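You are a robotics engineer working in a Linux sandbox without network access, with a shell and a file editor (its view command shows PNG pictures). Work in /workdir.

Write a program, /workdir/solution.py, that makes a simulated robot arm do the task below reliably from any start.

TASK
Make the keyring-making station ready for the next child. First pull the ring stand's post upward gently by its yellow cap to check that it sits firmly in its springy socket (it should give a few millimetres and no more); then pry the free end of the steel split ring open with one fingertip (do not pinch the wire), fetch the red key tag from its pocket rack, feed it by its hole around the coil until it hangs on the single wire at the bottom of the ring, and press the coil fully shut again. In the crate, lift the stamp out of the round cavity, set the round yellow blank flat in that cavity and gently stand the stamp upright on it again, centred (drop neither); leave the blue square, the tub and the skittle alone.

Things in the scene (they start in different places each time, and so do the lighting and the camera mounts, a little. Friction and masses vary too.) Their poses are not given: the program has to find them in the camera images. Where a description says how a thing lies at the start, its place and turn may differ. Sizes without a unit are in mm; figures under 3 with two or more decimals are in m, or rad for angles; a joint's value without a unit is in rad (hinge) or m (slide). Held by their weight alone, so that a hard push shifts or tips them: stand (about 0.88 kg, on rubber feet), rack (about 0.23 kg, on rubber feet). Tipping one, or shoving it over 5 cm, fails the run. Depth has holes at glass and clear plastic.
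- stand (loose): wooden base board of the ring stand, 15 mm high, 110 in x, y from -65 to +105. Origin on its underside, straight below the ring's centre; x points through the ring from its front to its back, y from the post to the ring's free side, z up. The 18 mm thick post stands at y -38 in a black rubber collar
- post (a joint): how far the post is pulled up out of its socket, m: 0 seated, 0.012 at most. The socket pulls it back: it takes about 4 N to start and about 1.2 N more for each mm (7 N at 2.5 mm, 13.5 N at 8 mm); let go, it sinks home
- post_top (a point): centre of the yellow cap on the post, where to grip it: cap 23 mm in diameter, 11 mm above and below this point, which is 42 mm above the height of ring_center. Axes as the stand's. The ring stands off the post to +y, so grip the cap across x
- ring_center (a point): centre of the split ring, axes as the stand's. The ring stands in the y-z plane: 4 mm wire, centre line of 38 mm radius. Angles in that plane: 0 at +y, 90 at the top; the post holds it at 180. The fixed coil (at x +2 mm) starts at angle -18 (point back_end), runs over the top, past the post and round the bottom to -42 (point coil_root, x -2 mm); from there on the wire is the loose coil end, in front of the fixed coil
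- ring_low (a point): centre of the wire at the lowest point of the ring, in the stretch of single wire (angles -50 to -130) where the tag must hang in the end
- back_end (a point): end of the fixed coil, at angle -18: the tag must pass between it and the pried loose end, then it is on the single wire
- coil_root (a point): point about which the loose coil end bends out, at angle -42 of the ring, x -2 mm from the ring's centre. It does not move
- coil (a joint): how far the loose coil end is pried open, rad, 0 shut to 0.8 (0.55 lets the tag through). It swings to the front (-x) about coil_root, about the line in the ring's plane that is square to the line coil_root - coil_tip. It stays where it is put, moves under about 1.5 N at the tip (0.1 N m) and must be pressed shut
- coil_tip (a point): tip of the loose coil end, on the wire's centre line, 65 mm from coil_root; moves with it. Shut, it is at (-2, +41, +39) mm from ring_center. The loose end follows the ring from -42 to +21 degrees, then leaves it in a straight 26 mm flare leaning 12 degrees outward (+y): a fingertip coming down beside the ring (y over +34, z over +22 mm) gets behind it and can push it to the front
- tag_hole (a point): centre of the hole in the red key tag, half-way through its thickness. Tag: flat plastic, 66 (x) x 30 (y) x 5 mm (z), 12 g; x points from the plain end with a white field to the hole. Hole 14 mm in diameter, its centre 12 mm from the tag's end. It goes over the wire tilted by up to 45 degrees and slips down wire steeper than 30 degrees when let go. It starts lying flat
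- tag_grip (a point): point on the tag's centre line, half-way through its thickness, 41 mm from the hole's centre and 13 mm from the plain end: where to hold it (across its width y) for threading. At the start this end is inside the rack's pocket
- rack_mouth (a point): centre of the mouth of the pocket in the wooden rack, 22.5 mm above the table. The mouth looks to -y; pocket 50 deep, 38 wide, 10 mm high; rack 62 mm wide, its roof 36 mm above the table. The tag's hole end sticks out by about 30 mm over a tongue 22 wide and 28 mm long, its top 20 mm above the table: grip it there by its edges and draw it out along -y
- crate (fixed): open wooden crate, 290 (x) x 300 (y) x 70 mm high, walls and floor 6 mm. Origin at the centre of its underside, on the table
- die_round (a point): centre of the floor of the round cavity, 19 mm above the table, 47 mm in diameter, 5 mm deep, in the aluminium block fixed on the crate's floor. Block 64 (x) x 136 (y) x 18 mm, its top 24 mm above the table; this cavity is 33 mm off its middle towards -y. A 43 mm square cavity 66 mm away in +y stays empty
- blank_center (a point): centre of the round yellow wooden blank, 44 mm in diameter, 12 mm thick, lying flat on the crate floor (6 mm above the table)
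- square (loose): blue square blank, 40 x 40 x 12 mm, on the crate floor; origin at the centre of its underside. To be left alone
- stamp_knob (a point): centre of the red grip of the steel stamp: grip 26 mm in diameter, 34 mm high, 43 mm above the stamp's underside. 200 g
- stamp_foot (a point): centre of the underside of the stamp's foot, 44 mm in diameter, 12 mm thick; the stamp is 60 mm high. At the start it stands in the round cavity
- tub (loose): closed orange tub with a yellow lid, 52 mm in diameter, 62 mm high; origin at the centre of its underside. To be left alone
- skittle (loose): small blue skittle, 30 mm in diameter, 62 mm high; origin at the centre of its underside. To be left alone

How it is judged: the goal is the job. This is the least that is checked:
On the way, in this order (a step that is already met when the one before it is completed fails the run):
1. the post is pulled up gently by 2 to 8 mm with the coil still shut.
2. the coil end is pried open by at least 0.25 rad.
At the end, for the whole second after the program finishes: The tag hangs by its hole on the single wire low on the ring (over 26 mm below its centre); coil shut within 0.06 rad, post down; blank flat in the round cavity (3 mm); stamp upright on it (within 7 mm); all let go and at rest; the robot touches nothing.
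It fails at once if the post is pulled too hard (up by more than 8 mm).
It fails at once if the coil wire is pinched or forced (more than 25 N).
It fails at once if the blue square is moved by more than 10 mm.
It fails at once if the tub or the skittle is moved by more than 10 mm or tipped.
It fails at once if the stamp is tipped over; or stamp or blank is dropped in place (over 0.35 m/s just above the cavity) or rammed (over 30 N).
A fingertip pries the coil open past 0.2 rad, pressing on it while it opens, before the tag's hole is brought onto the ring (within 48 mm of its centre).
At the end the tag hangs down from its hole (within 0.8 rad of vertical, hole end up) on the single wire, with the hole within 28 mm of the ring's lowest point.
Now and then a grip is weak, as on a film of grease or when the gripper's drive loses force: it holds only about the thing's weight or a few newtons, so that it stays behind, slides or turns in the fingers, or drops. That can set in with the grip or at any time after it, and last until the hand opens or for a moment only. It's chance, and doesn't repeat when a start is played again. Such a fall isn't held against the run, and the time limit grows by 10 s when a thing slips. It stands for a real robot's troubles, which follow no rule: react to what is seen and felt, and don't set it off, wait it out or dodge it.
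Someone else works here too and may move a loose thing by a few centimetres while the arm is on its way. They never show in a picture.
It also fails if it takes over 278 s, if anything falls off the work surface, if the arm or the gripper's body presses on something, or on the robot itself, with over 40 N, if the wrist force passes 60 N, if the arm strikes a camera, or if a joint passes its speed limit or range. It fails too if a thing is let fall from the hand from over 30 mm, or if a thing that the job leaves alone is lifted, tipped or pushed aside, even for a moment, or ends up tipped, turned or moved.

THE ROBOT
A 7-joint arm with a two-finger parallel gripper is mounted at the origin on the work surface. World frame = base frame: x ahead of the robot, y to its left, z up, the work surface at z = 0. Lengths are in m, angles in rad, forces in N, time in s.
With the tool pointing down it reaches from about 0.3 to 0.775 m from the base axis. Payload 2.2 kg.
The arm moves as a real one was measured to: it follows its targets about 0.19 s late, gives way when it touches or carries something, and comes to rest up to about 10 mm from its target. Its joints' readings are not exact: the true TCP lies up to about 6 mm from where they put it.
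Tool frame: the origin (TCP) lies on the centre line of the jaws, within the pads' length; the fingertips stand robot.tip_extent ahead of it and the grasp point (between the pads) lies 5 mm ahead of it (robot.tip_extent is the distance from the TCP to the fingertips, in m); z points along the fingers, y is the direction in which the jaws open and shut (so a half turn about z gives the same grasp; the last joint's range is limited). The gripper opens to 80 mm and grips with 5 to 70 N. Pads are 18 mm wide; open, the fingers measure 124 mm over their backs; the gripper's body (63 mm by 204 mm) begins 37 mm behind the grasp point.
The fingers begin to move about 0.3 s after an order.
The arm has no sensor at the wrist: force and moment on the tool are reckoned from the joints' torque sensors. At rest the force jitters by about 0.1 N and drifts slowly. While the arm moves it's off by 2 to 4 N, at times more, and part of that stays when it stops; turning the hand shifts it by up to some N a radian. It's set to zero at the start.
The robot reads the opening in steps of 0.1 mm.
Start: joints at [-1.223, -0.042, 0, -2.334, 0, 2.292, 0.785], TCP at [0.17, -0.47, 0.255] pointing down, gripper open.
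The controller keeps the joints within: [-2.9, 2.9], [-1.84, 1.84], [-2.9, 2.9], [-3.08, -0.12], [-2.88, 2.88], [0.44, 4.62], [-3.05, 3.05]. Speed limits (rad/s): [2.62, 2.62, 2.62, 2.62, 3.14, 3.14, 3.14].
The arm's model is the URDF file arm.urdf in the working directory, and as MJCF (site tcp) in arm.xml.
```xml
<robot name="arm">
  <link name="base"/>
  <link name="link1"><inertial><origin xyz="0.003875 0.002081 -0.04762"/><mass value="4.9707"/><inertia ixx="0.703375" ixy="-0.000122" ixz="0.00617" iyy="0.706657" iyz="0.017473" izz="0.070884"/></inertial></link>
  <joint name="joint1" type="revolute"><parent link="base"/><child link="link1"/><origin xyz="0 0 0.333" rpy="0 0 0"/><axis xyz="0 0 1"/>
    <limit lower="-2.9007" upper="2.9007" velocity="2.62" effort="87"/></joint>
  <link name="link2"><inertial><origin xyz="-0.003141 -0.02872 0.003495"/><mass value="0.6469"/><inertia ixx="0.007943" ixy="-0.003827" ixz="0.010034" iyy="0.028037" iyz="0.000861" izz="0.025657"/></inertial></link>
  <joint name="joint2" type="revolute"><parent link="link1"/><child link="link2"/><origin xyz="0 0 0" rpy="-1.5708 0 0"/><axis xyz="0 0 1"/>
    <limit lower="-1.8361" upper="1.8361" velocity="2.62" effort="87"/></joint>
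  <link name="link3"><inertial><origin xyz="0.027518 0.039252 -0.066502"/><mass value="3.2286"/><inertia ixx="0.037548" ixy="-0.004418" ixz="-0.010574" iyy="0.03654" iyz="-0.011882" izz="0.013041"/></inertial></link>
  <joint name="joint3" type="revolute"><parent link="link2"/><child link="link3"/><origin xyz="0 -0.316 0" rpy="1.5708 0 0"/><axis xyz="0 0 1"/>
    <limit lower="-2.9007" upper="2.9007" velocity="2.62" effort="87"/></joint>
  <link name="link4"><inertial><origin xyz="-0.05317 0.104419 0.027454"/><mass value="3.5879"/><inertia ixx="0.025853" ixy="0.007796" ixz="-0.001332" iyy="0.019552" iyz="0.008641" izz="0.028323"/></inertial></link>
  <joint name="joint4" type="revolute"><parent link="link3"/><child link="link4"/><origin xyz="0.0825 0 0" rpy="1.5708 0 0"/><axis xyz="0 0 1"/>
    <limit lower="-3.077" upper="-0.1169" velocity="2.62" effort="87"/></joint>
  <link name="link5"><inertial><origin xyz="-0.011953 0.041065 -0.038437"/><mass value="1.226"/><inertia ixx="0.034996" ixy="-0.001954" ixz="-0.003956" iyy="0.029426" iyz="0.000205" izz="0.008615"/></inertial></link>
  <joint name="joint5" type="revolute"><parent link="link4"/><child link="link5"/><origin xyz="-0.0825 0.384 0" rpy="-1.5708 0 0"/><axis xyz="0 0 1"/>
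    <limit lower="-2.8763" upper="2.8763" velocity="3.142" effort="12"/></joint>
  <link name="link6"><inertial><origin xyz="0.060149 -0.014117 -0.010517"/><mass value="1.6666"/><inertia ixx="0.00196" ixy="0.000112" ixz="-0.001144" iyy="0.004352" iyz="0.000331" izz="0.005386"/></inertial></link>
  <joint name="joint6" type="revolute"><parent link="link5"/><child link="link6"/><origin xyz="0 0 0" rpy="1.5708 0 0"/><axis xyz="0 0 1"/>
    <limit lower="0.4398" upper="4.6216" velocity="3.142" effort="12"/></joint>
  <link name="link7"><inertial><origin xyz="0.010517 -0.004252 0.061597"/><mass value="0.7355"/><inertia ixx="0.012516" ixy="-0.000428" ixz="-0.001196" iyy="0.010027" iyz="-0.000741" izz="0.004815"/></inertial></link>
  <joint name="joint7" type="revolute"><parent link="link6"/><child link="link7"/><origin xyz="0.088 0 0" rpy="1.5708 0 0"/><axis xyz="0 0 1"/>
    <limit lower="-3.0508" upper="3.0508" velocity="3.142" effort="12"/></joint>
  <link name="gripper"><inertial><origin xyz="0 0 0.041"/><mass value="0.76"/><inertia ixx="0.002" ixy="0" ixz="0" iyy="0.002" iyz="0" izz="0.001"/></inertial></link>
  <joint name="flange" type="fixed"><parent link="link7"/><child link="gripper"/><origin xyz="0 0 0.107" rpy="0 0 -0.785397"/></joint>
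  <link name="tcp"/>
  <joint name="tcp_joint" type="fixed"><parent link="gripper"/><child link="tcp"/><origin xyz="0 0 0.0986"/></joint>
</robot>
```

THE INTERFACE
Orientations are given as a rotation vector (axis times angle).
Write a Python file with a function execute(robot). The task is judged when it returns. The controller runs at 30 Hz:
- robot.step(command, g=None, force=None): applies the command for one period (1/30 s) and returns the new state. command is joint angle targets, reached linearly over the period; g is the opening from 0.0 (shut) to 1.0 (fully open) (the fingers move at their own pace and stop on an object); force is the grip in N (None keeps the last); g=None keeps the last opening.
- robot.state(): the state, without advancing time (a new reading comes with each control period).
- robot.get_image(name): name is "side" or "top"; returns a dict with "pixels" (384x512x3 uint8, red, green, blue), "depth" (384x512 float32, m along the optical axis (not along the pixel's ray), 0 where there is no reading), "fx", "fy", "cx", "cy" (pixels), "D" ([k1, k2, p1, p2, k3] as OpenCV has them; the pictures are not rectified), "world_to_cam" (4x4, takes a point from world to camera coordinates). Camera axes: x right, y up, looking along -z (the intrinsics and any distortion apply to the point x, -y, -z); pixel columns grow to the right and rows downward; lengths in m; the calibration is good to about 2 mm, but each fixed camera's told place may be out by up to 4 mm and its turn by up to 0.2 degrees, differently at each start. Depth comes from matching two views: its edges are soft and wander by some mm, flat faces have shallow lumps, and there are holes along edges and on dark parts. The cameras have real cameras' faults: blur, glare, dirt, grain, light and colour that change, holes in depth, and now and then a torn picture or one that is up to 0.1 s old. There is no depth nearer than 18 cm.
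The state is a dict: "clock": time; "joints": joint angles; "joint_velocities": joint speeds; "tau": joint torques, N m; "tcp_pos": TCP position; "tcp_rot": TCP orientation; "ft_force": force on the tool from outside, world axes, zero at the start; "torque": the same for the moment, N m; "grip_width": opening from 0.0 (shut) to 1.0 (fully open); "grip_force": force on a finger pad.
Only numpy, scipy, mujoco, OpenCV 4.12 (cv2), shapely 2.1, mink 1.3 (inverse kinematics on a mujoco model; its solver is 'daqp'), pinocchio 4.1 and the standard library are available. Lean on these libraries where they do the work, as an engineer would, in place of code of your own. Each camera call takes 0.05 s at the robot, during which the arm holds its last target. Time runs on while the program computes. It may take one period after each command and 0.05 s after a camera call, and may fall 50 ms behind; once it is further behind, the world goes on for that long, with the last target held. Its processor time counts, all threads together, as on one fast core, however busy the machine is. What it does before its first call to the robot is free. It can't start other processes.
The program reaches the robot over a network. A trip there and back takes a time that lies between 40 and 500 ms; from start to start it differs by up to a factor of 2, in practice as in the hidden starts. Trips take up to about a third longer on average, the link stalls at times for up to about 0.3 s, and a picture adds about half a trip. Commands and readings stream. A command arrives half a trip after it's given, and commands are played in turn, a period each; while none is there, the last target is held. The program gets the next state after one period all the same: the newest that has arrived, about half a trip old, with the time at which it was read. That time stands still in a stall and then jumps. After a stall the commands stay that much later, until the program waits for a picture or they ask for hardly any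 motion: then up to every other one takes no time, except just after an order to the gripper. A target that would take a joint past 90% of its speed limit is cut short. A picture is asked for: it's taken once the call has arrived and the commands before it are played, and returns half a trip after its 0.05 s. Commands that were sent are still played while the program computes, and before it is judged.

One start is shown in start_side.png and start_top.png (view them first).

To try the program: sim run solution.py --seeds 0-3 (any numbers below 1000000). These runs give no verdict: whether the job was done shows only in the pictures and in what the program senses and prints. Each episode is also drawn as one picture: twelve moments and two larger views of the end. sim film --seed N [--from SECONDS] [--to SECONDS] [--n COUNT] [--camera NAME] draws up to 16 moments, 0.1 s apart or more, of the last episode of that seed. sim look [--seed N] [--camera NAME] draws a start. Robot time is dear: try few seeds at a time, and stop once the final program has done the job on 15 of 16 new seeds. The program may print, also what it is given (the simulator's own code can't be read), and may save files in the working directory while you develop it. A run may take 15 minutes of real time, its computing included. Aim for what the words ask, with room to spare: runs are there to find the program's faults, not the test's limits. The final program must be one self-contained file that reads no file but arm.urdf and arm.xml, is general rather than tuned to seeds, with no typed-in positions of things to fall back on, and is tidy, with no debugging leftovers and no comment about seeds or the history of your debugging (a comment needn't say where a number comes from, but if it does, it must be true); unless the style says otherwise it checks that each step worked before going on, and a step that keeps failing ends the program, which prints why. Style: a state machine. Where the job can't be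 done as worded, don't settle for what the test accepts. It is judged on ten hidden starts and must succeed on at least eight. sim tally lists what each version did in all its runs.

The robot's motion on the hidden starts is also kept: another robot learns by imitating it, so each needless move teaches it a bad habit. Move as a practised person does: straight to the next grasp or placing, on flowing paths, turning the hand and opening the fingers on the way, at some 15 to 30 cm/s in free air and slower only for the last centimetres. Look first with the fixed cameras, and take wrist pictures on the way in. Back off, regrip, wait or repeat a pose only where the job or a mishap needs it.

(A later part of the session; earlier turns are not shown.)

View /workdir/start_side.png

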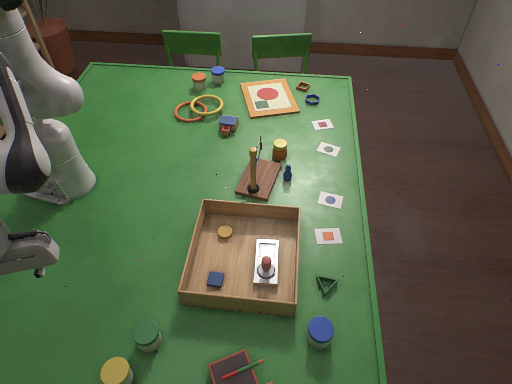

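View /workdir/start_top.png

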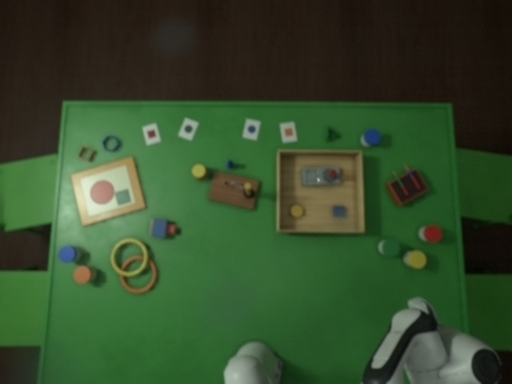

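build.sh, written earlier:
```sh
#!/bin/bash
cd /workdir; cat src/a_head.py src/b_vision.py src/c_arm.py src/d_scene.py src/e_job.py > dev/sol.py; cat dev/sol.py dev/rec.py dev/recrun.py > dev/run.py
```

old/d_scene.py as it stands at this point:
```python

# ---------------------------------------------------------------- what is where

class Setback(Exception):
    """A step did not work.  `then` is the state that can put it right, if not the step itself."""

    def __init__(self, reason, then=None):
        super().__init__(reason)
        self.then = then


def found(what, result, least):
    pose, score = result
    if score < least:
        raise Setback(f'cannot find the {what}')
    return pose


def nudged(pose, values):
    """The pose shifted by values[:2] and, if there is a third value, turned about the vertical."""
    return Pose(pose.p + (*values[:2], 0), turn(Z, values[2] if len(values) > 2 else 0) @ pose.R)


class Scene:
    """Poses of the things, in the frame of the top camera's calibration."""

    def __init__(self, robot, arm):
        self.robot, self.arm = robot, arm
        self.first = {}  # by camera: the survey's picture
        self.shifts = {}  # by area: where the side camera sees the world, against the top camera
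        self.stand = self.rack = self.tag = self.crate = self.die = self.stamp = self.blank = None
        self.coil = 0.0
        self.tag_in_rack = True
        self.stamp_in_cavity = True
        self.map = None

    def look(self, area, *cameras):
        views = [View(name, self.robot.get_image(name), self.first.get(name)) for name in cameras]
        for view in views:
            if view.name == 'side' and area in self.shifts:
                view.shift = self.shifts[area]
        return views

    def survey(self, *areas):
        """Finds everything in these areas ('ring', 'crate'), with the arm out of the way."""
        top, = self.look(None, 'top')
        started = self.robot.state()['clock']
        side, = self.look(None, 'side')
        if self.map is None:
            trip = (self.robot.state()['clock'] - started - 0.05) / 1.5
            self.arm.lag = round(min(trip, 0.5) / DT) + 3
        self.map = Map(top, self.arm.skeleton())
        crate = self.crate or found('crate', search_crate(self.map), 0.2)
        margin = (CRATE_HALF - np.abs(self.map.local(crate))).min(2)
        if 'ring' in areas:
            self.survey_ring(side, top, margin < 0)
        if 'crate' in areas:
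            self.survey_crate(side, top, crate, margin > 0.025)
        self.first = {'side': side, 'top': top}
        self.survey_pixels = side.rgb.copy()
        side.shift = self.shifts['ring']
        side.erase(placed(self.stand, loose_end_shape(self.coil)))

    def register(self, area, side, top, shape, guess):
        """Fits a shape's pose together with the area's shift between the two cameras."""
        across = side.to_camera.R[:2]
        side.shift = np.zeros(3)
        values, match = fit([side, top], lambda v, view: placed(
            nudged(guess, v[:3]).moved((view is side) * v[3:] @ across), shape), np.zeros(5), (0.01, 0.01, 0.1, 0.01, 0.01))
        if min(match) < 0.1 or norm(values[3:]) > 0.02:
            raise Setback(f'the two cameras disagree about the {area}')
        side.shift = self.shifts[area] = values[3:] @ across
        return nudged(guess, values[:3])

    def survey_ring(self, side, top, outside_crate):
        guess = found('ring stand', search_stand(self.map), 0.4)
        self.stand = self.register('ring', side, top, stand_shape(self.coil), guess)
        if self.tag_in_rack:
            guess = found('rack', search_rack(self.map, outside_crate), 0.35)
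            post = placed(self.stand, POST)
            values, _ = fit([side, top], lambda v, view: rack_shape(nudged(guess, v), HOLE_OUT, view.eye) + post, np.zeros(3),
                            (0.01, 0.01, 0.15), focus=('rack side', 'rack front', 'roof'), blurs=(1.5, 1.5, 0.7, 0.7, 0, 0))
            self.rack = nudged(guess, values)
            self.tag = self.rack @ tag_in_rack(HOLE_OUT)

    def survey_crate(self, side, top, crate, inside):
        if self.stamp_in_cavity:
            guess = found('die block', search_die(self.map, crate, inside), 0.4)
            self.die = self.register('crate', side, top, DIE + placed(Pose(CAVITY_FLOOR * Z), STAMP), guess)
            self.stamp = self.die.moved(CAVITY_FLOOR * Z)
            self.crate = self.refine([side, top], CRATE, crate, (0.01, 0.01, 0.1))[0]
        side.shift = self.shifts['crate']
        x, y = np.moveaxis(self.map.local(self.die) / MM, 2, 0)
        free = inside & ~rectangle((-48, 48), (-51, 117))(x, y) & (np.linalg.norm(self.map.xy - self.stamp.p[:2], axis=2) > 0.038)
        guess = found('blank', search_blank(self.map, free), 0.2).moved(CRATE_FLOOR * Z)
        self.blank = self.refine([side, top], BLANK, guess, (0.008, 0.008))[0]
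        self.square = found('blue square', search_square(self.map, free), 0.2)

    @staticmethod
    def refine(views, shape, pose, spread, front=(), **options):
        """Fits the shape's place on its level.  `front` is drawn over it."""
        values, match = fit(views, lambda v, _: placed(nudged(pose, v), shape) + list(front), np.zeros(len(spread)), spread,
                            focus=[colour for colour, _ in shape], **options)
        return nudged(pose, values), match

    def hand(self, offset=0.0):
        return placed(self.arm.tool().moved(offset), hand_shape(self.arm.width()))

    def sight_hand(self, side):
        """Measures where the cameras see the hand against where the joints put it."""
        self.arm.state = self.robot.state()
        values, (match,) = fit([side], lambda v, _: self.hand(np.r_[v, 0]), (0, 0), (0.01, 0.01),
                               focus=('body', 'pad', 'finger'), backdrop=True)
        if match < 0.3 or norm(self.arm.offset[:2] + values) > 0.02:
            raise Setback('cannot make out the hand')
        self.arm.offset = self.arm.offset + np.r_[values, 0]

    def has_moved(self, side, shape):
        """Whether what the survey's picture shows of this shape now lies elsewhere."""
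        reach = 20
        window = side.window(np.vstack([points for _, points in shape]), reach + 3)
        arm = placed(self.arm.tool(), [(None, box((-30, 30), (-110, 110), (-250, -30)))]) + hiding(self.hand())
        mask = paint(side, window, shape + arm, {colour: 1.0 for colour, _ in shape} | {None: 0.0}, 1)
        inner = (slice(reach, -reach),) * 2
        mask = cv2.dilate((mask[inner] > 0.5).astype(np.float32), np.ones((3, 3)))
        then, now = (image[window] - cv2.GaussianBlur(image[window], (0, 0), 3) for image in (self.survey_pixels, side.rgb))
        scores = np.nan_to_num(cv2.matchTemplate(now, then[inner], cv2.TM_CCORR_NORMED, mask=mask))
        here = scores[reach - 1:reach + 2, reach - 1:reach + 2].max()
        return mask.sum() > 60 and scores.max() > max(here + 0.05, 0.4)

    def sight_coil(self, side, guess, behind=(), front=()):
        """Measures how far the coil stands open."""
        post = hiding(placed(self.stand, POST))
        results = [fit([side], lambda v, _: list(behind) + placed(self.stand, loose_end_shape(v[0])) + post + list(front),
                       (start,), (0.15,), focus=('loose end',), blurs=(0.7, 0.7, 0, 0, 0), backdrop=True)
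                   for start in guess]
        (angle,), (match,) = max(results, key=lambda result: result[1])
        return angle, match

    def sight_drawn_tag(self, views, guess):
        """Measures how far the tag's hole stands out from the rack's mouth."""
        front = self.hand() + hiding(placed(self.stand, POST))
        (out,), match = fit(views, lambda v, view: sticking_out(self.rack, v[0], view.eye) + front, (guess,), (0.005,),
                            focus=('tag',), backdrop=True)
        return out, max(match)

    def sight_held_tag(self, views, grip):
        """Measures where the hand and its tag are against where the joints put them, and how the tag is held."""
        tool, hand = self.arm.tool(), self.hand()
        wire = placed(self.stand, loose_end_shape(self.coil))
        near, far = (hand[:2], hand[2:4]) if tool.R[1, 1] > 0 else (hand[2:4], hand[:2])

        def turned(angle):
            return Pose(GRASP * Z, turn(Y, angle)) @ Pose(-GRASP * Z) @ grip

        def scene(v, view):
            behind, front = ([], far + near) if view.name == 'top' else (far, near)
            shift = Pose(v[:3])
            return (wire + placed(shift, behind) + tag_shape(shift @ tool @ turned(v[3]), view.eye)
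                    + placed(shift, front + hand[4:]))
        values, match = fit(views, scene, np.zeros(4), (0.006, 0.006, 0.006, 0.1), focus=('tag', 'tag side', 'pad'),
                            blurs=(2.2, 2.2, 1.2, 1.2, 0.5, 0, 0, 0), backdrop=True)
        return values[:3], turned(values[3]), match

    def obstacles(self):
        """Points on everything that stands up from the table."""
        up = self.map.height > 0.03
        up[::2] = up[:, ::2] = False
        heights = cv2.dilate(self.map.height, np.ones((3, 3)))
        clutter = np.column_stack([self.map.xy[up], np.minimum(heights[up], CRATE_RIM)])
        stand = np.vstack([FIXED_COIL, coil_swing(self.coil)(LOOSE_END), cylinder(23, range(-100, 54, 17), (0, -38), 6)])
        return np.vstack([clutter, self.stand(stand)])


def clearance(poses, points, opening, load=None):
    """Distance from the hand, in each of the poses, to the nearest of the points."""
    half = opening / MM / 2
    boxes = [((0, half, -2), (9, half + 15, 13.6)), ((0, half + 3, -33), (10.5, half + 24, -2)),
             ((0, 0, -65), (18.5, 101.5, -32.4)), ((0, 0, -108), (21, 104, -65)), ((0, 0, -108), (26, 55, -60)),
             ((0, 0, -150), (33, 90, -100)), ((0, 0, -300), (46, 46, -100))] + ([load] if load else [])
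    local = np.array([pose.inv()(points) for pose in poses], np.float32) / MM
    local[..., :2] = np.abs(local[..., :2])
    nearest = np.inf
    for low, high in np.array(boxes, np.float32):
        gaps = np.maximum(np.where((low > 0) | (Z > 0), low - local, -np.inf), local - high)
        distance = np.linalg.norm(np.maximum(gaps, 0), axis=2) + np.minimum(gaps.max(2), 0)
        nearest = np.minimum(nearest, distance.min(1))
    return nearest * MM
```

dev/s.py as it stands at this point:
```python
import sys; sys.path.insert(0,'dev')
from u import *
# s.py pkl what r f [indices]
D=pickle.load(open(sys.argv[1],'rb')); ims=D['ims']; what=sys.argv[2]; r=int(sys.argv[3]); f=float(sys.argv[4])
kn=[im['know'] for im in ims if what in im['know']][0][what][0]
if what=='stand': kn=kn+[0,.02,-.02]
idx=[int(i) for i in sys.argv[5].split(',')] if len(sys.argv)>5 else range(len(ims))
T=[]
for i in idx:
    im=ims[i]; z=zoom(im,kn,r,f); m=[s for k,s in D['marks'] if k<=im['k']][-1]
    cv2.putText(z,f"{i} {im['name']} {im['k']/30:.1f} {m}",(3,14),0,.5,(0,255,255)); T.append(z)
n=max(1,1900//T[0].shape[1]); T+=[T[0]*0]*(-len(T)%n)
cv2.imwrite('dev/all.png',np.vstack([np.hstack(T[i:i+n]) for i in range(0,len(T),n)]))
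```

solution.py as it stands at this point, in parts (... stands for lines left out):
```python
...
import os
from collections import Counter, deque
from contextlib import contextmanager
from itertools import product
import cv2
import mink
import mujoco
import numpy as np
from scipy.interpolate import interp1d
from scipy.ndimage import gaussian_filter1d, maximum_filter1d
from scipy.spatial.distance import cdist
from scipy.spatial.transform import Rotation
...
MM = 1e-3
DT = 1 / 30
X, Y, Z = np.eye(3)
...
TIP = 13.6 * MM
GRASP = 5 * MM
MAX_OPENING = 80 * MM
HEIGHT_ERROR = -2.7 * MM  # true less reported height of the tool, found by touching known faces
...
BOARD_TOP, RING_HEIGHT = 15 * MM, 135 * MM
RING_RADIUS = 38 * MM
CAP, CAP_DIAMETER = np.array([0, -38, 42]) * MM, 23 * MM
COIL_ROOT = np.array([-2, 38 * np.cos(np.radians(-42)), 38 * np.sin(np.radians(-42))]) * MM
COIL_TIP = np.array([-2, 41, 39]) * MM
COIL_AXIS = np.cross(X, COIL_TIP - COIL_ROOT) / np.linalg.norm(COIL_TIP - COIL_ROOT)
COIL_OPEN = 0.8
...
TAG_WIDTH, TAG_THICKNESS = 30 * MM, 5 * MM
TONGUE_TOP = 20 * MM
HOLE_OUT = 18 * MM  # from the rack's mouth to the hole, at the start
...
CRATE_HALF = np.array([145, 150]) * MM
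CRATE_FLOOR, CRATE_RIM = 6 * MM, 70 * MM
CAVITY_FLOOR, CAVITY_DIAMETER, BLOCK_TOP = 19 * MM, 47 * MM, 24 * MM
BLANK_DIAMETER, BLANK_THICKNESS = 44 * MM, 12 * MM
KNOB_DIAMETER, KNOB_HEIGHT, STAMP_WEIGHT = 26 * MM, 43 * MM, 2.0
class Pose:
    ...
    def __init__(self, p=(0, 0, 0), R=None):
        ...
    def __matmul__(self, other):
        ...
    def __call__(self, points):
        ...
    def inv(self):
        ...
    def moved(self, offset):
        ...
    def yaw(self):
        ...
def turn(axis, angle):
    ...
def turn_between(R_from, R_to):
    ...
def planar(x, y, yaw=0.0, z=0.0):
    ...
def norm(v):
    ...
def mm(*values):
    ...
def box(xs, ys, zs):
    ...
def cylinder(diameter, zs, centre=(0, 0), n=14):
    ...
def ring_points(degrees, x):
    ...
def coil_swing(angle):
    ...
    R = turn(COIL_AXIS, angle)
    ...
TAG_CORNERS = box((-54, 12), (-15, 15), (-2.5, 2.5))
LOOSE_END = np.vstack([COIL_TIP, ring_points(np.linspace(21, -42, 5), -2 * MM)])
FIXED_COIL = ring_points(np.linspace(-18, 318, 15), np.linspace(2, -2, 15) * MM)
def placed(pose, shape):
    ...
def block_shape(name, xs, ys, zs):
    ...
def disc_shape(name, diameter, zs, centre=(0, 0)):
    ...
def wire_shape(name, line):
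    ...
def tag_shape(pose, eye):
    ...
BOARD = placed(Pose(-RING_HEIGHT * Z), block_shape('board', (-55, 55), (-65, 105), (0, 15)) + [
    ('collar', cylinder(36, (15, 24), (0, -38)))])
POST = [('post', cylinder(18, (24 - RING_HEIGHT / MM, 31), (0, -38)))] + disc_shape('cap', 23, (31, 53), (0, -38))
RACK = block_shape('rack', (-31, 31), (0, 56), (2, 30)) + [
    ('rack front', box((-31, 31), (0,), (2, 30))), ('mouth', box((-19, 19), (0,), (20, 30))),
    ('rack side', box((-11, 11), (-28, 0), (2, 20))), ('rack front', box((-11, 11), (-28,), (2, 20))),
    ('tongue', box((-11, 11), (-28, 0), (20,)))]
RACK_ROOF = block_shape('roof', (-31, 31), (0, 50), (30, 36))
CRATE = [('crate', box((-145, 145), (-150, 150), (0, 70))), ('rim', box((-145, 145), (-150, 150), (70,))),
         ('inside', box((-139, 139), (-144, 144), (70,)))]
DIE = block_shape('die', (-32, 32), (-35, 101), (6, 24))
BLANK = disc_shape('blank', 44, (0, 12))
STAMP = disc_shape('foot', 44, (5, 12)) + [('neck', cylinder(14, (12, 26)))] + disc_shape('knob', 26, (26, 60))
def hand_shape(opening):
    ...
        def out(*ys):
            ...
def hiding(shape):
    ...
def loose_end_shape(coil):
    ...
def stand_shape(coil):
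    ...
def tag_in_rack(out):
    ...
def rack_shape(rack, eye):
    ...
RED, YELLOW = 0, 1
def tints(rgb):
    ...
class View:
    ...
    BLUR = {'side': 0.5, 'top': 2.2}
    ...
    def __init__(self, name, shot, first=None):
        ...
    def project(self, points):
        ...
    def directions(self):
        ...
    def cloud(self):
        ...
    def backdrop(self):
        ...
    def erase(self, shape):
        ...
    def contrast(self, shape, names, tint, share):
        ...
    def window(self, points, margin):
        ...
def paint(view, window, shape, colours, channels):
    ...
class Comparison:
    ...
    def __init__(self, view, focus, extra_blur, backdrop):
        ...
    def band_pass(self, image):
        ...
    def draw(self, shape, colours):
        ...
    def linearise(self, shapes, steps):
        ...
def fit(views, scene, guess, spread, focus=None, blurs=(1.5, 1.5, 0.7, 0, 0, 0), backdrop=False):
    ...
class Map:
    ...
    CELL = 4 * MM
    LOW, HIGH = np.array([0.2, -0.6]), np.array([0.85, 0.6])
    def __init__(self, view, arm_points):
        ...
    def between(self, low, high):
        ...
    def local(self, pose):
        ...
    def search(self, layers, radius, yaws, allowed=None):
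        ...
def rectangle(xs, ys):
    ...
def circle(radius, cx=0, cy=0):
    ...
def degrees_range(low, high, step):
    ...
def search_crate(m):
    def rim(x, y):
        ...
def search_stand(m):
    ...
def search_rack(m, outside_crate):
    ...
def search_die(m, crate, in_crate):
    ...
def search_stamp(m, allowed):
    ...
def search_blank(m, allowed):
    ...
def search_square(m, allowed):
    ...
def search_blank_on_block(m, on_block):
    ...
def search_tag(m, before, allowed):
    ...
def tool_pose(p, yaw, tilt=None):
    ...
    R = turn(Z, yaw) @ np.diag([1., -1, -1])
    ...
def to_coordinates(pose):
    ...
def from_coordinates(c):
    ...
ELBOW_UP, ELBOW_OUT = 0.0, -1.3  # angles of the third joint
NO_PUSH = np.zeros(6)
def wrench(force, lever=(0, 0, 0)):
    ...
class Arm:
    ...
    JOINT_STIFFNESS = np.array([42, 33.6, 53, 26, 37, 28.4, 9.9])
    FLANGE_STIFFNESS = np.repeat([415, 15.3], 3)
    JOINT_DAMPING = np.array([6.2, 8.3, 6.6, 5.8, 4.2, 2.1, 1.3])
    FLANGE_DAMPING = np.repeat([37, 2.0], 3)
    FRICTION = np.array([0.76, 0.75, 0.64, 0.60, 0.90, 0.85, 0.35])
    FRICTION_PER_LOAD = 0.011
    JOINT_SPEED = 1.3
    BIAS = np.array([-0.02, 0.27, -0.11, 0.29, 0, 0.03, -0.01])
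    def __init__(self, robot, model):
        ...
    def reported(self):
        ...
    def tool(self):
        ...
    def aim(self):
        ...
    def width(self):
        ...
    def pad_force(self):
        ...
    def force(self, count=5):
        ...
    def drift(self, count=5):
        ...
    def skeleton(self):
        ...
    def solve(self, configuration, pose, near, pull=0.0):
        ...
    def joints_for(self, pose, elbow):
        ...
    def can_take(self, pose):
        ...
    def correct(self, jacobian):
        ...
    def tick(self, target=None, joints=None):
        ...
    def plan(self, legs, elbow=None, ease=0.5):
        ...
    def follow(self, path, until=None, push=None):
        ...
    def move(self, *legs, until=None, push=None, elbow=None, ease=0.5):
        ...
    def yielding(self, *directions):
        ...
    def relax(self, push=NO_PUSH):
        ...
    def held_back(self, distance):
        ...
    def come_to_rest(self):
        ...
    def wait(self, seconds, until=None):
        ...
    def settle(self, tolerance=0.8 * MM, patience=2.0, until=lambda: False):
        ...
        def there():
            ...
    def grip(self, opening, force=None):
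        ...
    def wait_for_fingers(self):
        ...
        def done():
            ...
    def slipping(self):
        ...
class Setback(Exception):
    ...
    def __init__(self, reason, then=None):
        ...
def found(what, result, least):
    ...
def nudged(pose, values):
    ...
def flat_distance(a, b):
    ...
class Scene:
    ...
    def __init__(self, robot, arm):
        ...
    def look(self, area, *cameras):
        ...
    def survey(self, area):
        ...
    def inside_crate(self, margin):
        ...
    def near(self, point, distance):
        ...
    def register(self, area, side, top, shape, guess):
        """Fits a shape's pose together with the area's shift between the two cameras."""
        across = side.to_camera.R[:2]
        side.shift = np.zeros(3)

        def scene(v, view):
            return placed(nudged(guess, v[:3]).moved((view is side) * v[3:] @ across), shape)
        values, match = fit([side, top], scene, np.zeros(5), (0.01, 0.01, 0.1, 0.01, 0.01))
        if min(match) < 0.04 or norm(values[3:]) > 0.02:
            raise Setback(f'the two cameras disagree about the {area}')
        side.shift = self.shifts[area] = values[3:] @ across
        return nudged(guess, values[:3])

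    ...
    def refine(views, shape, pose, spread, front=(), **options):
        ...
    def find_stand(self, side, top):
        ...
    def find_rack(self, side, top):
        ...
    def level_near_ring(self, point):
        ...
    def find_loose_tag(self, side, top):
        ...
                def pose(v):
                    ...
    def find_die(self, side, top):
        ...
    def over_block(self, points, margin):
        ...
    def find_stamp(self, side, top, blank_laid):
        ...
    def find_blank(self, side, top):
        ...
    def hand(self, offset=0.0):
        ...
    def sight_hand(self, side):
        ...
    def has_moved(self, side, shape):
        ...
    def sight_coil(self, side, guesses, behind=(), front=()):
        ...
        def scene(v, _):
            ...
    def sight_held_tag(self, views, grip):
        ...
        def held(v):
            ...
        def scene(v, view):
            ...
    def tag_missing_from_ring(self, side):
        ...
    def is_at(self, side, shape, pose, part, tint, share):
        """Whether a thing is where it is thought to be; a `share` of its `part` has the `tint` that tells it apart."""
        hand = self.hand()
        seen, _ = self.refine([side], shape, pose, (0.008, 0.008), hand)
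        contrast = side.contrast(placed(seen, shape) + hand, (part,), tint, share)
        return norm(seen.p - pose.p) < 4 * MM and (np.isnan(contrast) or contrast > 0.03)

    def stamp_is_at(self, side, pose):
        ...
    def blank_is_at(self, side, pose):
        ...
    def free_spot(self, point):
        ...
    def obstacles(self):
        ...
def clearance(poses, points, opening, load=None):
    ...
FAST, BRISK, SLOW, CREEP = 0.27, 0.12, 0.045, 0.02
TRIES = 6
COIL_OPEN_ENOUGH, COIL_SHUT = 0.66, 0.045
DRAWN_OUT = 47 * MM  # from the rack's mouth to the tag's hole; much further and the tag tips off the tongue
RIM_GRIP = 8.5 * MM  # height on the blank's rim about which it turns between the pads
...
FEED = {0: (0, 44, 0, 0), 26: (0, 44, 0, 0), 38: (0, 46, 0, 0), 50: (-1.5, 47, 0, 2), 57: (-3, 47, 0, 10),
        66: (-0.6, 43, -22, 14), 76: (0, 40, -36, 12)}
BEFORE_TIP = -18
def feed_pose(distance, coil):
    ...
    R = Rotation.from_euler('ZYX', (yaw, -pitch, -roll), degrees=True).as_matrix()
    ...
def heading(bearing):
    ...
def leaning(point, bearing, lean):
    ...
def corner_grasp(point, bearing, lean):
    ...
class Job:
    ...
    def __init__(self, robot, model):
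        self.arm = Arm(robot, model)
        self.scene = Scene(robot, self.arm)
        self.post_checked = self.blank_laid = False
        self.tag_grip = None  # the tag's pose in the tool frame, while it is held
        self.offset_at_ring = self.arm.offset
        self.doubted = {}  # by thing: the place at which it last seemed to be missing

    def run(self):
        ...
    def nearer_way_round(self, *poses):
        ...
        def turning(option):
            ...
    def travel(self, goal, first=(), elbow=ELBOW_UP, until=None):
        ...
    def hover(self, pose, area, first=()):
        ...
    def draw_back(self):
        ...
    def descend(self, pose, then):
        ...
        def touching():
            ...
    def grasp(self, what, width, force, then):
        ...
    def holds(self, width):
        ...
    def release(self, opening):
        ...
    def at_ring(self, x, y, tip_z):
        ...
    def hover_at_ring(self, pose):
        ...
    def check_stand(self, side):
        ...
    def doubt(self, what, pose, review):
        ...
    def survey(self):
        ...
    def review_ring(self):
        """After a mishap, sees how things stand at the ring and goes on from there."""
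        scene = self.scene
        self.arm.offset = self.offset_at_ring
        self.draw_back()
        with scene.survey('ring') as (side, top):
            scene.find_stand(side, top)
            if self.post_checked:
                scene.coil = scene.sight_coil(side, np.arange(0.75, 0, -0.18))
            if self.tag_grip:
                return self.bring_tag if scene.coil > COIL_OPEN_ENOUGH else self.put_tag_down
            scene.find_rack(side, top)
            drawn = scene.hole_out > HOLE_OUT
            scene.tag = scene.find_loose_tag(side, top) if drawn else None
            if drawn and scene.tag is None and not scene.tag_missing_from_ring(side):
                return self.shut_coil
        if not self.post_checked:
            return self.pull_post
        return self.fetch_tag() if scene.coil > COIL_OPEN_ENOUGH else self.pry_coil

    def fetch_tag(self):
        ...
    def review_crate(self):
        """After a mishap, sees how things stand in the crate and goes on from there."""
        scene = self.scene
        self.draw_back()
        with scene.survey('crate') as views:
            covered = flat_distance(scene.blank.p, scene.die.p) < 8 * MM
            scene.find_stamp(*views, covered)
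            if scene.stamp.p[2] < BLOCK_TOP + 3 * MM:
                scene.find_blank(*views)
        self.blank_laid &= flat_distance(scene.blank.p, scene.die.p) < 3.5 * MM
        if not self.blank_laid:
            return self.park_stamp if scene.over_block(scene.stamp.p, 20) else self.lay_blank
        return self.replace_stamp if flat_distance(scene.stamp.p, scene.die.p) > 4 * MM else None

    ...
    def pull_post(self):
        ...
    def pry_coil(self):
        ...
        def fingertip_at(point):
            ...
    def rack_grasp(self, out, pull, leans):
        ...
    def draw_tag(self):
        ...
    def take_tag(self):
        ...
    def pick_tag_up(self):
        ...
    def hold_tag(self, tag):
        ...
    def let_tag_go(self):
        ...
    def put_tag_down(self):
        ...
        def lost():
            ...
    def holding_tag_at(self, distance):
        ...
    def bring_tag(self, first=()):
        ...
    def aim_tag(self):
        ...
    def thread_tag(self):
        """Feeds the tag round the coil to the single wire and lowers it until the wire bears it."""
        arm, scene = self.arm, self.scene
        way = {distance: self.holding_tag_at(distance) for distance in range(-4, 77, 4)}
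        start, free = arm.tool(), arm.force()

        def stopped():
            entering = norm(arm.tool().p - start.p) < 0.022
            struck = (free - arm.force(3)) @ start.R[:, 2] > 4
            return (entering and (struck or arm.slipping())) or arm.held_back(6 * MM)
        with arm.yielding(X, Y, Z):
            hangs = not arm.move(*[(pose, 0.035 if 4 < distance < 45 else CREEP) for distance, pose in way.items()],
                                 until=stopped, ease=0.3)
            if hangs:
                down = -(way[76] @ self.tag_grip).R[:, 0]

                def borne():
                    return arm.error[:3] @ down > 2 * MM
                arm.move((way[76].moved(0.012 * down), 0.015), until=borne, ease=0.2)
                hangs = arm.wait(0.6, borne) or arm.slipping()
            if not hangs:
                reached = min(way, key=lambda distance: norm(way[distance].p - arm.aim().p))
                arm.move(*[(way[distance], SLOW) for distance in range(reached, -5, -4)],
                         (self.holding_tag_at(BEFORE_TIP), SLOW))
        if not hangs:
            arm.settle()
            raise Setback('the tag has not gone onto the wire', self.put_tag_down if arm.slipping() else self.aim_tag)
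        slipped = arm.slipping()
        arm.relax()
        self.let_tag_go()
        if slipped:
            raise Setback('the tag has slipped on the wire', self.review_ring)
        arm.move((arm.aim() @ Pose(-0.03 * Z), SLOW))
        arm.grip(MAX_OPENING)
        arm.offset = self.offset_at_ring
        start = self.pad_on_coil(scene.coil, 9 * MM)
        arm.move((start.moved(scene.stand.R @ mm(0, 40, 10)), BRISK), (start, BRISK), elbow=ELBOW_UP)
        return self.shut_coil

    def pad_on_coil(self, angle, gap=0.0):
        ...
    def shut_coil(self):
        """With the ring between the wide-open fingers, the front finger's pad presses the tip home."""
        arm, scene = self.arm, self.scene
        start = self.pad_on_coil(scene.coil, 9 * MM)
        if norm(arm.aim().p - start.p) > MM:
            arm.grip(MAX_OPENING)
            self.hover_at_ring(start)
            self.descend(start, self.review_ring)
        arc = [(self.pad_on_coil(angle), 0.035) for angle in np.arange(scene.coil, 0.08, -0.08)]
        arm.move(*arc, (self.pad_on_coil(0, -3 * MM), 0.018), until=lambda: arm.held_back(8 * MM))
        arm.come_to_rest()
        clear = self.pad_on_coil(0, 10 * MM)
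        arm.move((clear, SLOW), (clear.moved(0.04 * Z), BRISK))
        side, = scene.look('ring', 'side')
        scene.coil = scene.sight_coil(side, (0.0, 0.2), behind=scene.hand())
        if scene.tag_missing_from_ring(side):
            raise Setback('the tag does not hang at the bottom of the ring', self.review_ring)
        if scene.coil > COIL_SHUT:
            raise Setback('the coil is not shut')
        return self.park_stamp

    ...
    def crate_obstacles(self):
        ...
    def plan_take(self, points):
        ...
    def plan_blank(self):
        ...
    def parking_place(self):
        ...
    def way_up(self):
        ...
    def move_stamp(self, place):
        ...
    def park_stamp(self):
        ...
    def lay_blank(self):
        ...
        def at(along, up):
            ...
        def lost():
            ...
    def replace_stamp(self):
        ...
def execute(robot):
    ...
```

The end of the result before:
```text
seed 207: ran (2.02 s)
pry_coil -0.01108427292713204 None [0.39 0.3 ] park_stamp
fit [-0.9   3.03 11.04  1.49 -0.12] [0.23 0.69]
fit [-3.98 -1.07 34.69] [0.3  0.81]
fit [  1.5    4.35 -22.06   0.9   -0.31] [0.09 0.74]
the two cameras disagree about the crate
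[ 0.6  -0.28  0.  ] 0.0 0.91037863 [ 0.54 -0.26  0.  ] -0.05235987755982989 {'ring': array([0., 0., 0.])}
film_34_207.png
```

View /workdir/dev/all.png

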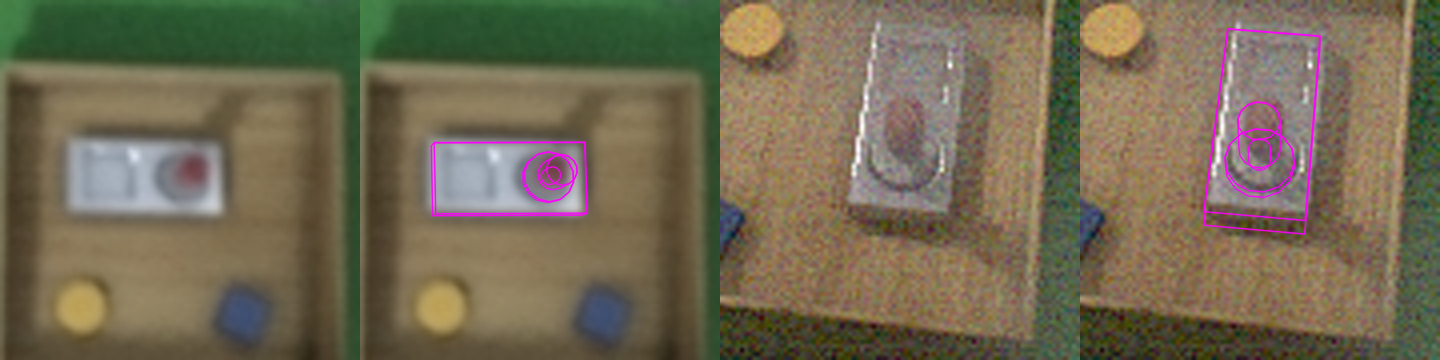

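```bash
cd /workdir && python - <<'E'
exec(open('dev/ed.py').read())
sub(S,"if min(match) < 0.1 or","if min(match) < 0.04 or")
sub(S,"contrast > 0.06)","contrast > 0.03)")
sub(J,"scene.die.p) > 3 * MM else None","scene.die.p) > 4 * MM else None")
E
dev/build.sh && cp dev/sol.py solution.py && timeout 215 sim run solution.py --seeds 203,207,211-216 | grep -v "drawn\|printed:\|post gives 3" | sed 's/peaks (.*limit)://' | cut -c1-150
```

```text
seed 203: ran (83.95 s, 2.08 s of it while the program computed)
   {'wrist_N': 7.31, 'joint_speed': 0.38}
    The station is ready.
seed 207: ran (112.52 s, 2.83 s of it while the program computed)
   {'wrist_N': 7.25, 'joint_speed': 0.4}
    49 s, park_stamp: the stamp seems to have been moved
    86 s, replace_stamp: the stamp does not stand centred on the blank
    93 s, replace_stamp: the stamp seems to have been moved
    107 s, replace_stamp: the stamp does not stand centred on the blank
    The station is ready.
seed 211: ran (81.96 s, 1.75 s of it while the program computed)
   {'wrist_N': 7.28, 'joint_speed': 0.5}
    The station is ready.
seed 212: ran (81.23 s, 1.91 s of it while the program computed)
   {'wrist_N': 7.1, 'joint_speed': 0.48}
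    The station is ready.
seed 213: ran (81.55 s, 1.69 s of it while the program computed)
   {'wrist_N': 7.26, 'joint_speed': 0.37}
    The station is ready.
seed 214: ran (83.58 s, 1.72 s of it while the program computed)
   {'wrist_N': 7.28, 'joint_speed': 0.37}
    The station is ready.
seed 215: ran (96.24 s, 2.47 s of it while the program computed)
   {'wrist_N': 7.22, 'joint_speed': 0.38}
    47 s, shut_coil: the tag does not hang at the bottom of the ring
    The station is ready.
seed 216: ran (99.64 s, 1.93 s of it while the program computed)
   {'wrist_N': 7.28, 'joint_speed': 0.41}
    70 s, lay_blank: the blank has slipped
    The station is ready.
8 run
```

```bash
cd /workdir && timeout 205 sim run solution.py --seeds 217-224 | grep -v "drawn\|printed:\|post gives 3" | sed 's/peaks (.*limit)://' | cut -c1-150; sim tally | tail -5 | cut -c1-220; python - <<'E'
import cv2,glob,os,numpy as np
T=[]
for s in [203,207]+list(range(211,225)):
    f=sorted(glob.glob(f'pics/film_*_{s}.png'),key=os.path.getmtime)
    if not f: continue
    im=cv2.resize(cv2.imread(f[-1])[805:1065,790:1010],None,fx=1.5,fy=1.5,interpolation=cv2.INTER_CUBIC); cv2.putText(im,str(s),(3,18),0,.7,(255,255,255),2); T.append(im)
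T+=[T[0]*0]*(-len(T)%6)
cv2.imwrite('dev/all.png',np.vstack([np.hstack(T[i:i+6]) for i in range(0,len(T),6)]))
E
grep -nci "seed\|debug" solution.py
```

View /workdir/dev/all.png

```text
seed 217: ran (113.44 s, 5.35 s of it while the program computed)
   {'wrist_N': 7.29, 'joint_speed': 0.39}
    49 s, shut_coil: the tag does not hang at the bottom of the ring
    66 s, draw_tag: the tag is not between the fingers
    76 s, draw_tag: the tag is not between the fingers
    87 s, draw_tag: the tag is not between the fingers
    98 s, draw_tag: the tag is not between the fingers
    108 s, draw_tag: the tag is not between the fingers
    Giving up: draw_tag has been tried 6 times.
seed 218: ran (107.57 s, 4.72 s of it while the program computed)
   {'wrist_N': 7.22, 'joint_speed': 0.41}
    46 s, shut_coil: the tag does not hang at the bottom of the ring
    63 s, draw_tag: the tag is not between the fingers
    73 s, draw_tag: the tag is not between the fingers
    83 s, draw_tag: the tag is not between the fingers
    93 s, draw_tag: the tag is not between the fingers
    102 s, draw_tag: the tag is not between the fingers
    Giving up: draw_tag has been tried 6 times.
seed 219: ran (88.84 s, 1.91 s of it while the program computed)
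   {'wrist_N': 7.18, 'joint_speed': 0.37}
    The station is ready.
seed 220: ran (85.55 s, 2.0 s of it while the program computed)
   {'wrist_N': 7.26, 'joint_speed': 0.38}
    The station is ready.
seed 221: ran (81.93 s, 1.87 s of it while the program computed)
   {'wrist_N': 7.32, 'joint_speed': 0.37}
    The station is ready.
seed 222: ran (81.48 s, 1.93 s of it while the program computed)
   {'wrist_N': 7.22, 'joint_speed': 0.44}
    The station is ready.
seed 223: ran (82.08 s, 1.97 s of it while the program computed)
   {'wrist_N': 7.24, 'joint_speed': 0.35}
    The station is ready.
seed 224: ran (99.71 s, 2.21 s of it while the program computed)
   {'wrist_N': 7.38, 'joint_speed': 0.48}
    28 s, take_tag: the tag is slipping
    68 s, lay_blank: the blank has slipped
    69 s, lay_blank: the blank seems to have been moved
    The station is ready.
8 run
version 10, solution.py: 4 runs, on seeds 200-203; peak wrist force 7 N, highest fall 3 mm, largest shift of a thing to be left alone 0 mm
version 11, dev/sv.py: 1 runs, on seeds 203; peak wrist force 0 N, highest fall 0 mm, largest shift of a thing to be left alone 0 mm
version 12, solution.py: 8 runs, on seeds 203-210; peak wrist force 17 N, highest fall 1 mm, largest shift of a thing to be left alone 0 mm
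version 13, dev/sv.py: 1 runs, on seeds 207; peak wrist force 0 N, highest fall 0 mm, largest shift of a thing to be left alone 0 mm
version 14, solution.py as it stands: 16 runs, on seeds 203,207,211-224; peak wrist force 7 N, highest fall 14 mm, largest shift of a thing to be left alone 3 mm
0
```

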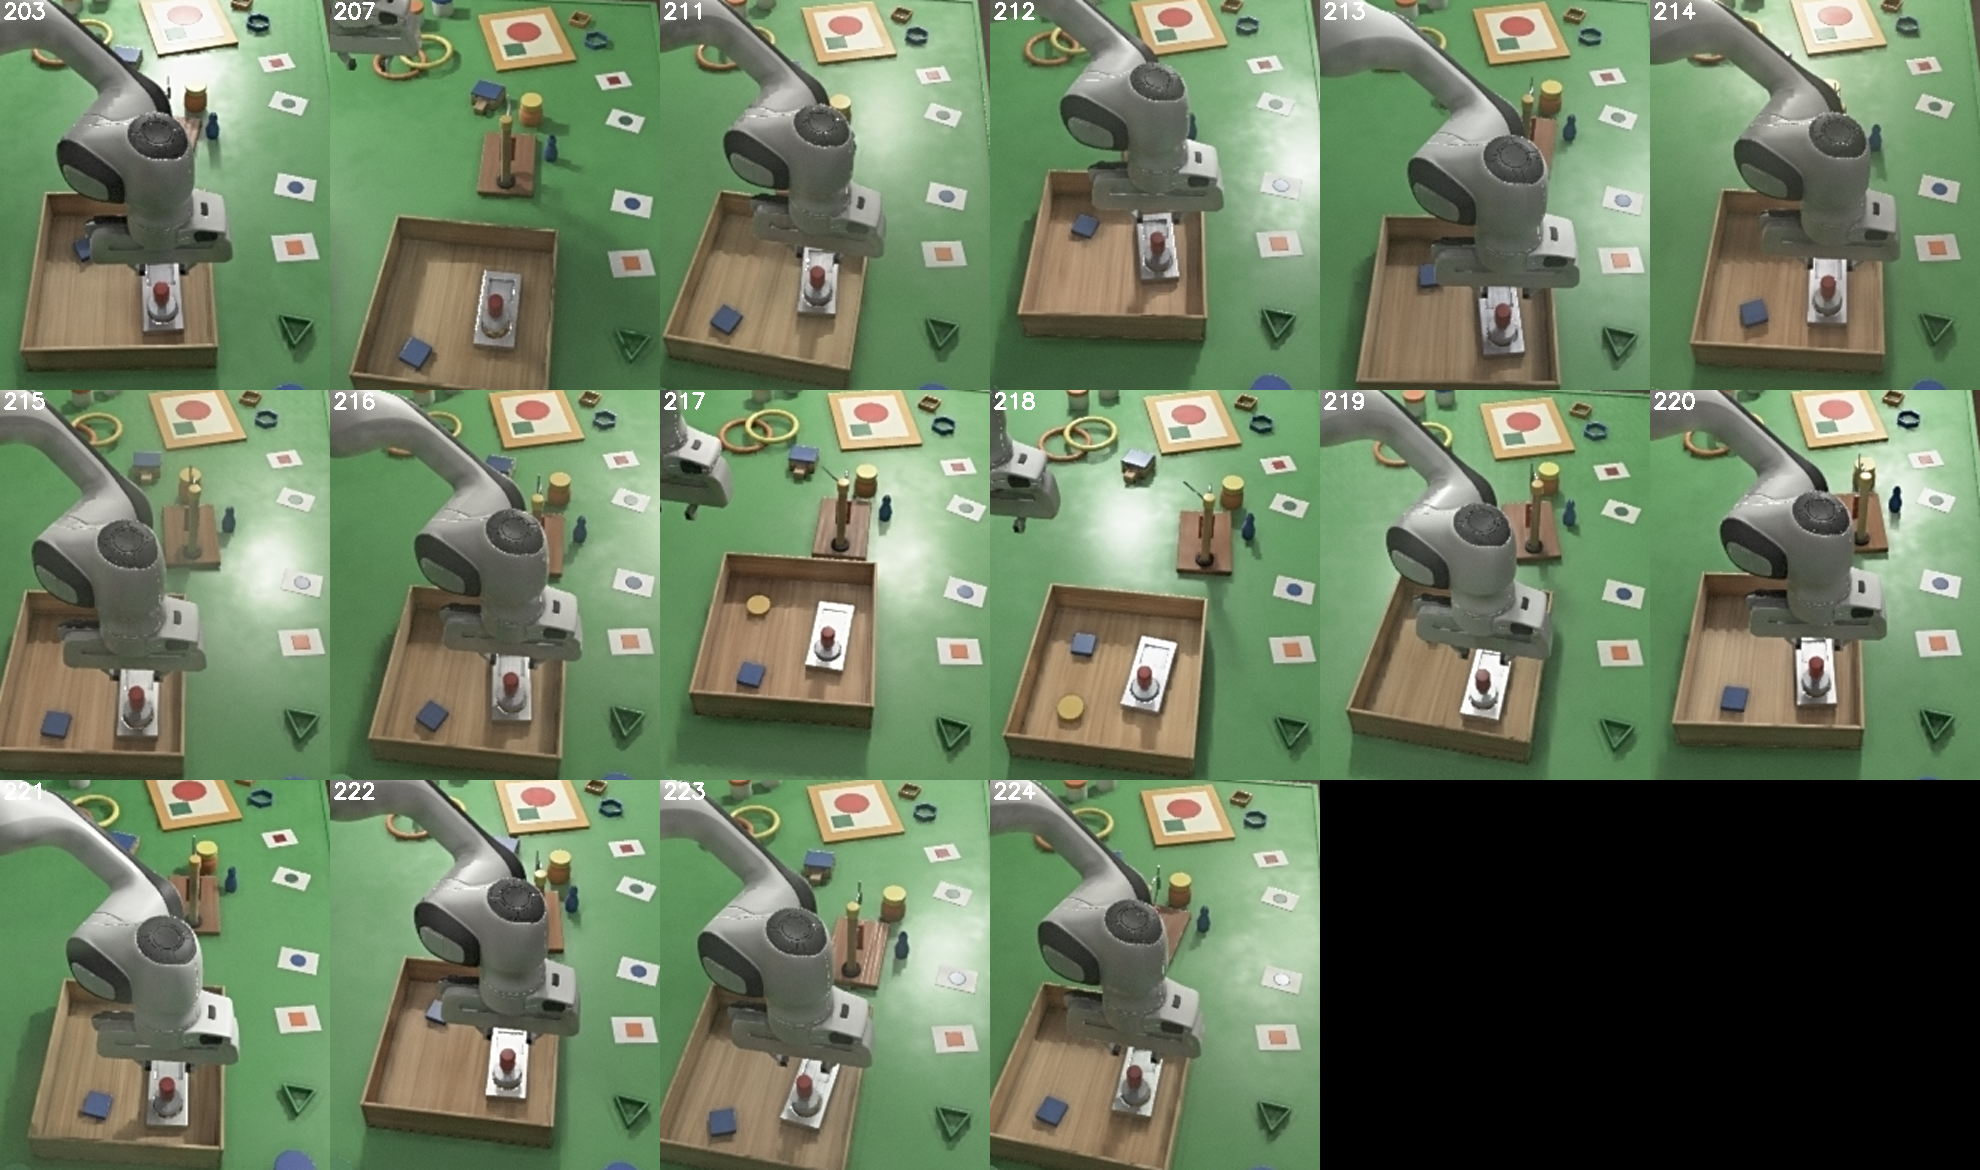

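```bash
cd /workdir && cp solution.py old/solution_v3.py && python - <<'E'
exec(open('dev/ed.py').read())
sub(J,"self.post_checked = self.blank_laid = False","self.post_checked = self.tag_felt_on_wire = self.blank_laid = False")
sub(J,"""            if drawn and scene.tag is None and not scene.tag_missing_from_ring(side):
""","""            if self.tag_felt_on_wire and scene.tag is None:  # it lies nowhere, so the post hides it
                return self.shut_coil if scene.coil > COIL_SHUT else self.park_stamp
            self.tag_felt_on_wire = False
            if drawn and scene.tag is None and not scene.tag_missing_from_ring(side):
""")
sub(J,"""            raise Setback('the tag has slipped on the wire', self.review_ring)
""","""            raise Setback('the tag has slipped on the wire', self.review_ring)
        self.tag_felt_on_wire = True
""")
sub(J,"'the tag does not hang at the bottom of the ring'","'cannot see the tag at the bottom of the ring'")
E
dev/build.sh; timeout 110 sim run dev/sol.py --seeds 217,218 > /tmp/last.txt; grep -v "drawn\|printed:" /tmp/last.txt | sed 's/peaks (.*limit)://' | cut -c1-140; if [ "$(grep -c 'station is ready' /tmp/last.txt)" = 2 ]; then cp dev/sol.py solution.py; echo KEPT_FIX; else echo KEPT_PREVIOUS; fi; sim tally | tail -2 | cut -c1-200
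```

```text
seed 217: stopped at 0.00 s: the program stopped with an error, or used up its computing time (0.0 s)
   {'wrist_N': 0.0, 'joint_speed': 0.0}
    Traceback (most recent call last):
      File "/workdir/dev/sol.py", line 1725, in execute
        Job(robot, mujoco.MjModel.from_xml_path(os.path.join(folder, 'arm.xml'))).run()
                   ~~~~~~~~~~~~~~~~~~~~~~~~~~~~^^^^^^^^^^^^^^^^^^^^^^^^^^^^^^^^^
    ValueError: ParseXML: Error opening file '/workdir/dev/arm.xml'
seed 218: stopped at 0.00 s: the program stopped with an error, or used up its computing time (0.0 s)
   {'wrist_N': 0.0, 'joint_speed': 0.0}
    Traceback (most recent call last):
      File "/workdir/dev/sol.py", line 1725, in execute
        Job(robot, mujoco.MjModel.from_xml_path(os.path.join(folder, 'arm.xml'))).run()
                   ~~~~~~~~~~~~~~~~~~~~~~~~~~~~^^^^^^^^^^^^^^^^^^^^^^^^^^^^^^^^^
    ValueError: ParseXML: Error opening file '/workdir/dev/arm.xml'
2 run
KEPT_PREVIOUS
version 14, solution.py as it stands: 16 runs, on seeds 203,207,211-224; peak wrist force 7 N, highest fall 14 mm, largest shift of a thing to be left alone 3 mm
version 15, dev/sol.py: 2 runs, on seeds 217-218; peak wrist force 0 N, highest fall 0 mm, largest shift of a thing to be left alone 0 mm
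```

```bash
cd /workdir && cp dev/sol.py candidate.py && timeout 110 sim run candidate.py --seeds 217,218,225,226 > /tmp/last.txt; grep -v "drawn\|printed:" /tmp/last.txt | sed 's/peaks (.*limit)://' | cut -c1-140; if [ "$(grep -c 'station is ready' /tmp/last.txt)" = 4 ]; then cp candidate.py solution.py; echo KEPT_FIX; else echo KEPT_PREVIOUS; fi; rm candidate.py; sim tally | tail -1 | cut -c1-200
```

```text
seed 217: ran (88.93 s, 2.37 s of it while the program computed)
   {'wrist_N': 7.47, 'joint_speed': 0.39}
    The post gives 3.4 mm at about 8 N.
    49 s, shut_coil: cannot see the tag at the bottom of the ring
    The station is ready.
seed 218: ran (83.11 s, 2.27 s of it while the program computed)
   {'wrist_N': 7.41, 'joint_speed': 0.41}
    The post gives 3.8 mm at about 8 N.
    46 s, shut_coil: cannot see the tag at the bottom of the ring
    The station is ready.
seed 225: ran (84.33 s, 1.81 s of it while the program computed)
   {'wrist_N': 7.28, 'joint_speed': 0.42}
    The post gives 3.5 mm at about 8 N.
    The station is ready.
seed 226: ran (84.39 s, 1.93 s of it while the program computed)
   {'wrist_N': 7.12, 'joint_speed': 0.37}
    The post gives 3.7 mm at about 8 N.
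    The station is ready.
4 run
KEPT_FIX
version 15, candidate.py as it stands: 6 runs, on seeds 217-218,225-226; peak wrist force 8 N, highest fall 1 mm, largest shift of a thing to be left alone 0 mm
```

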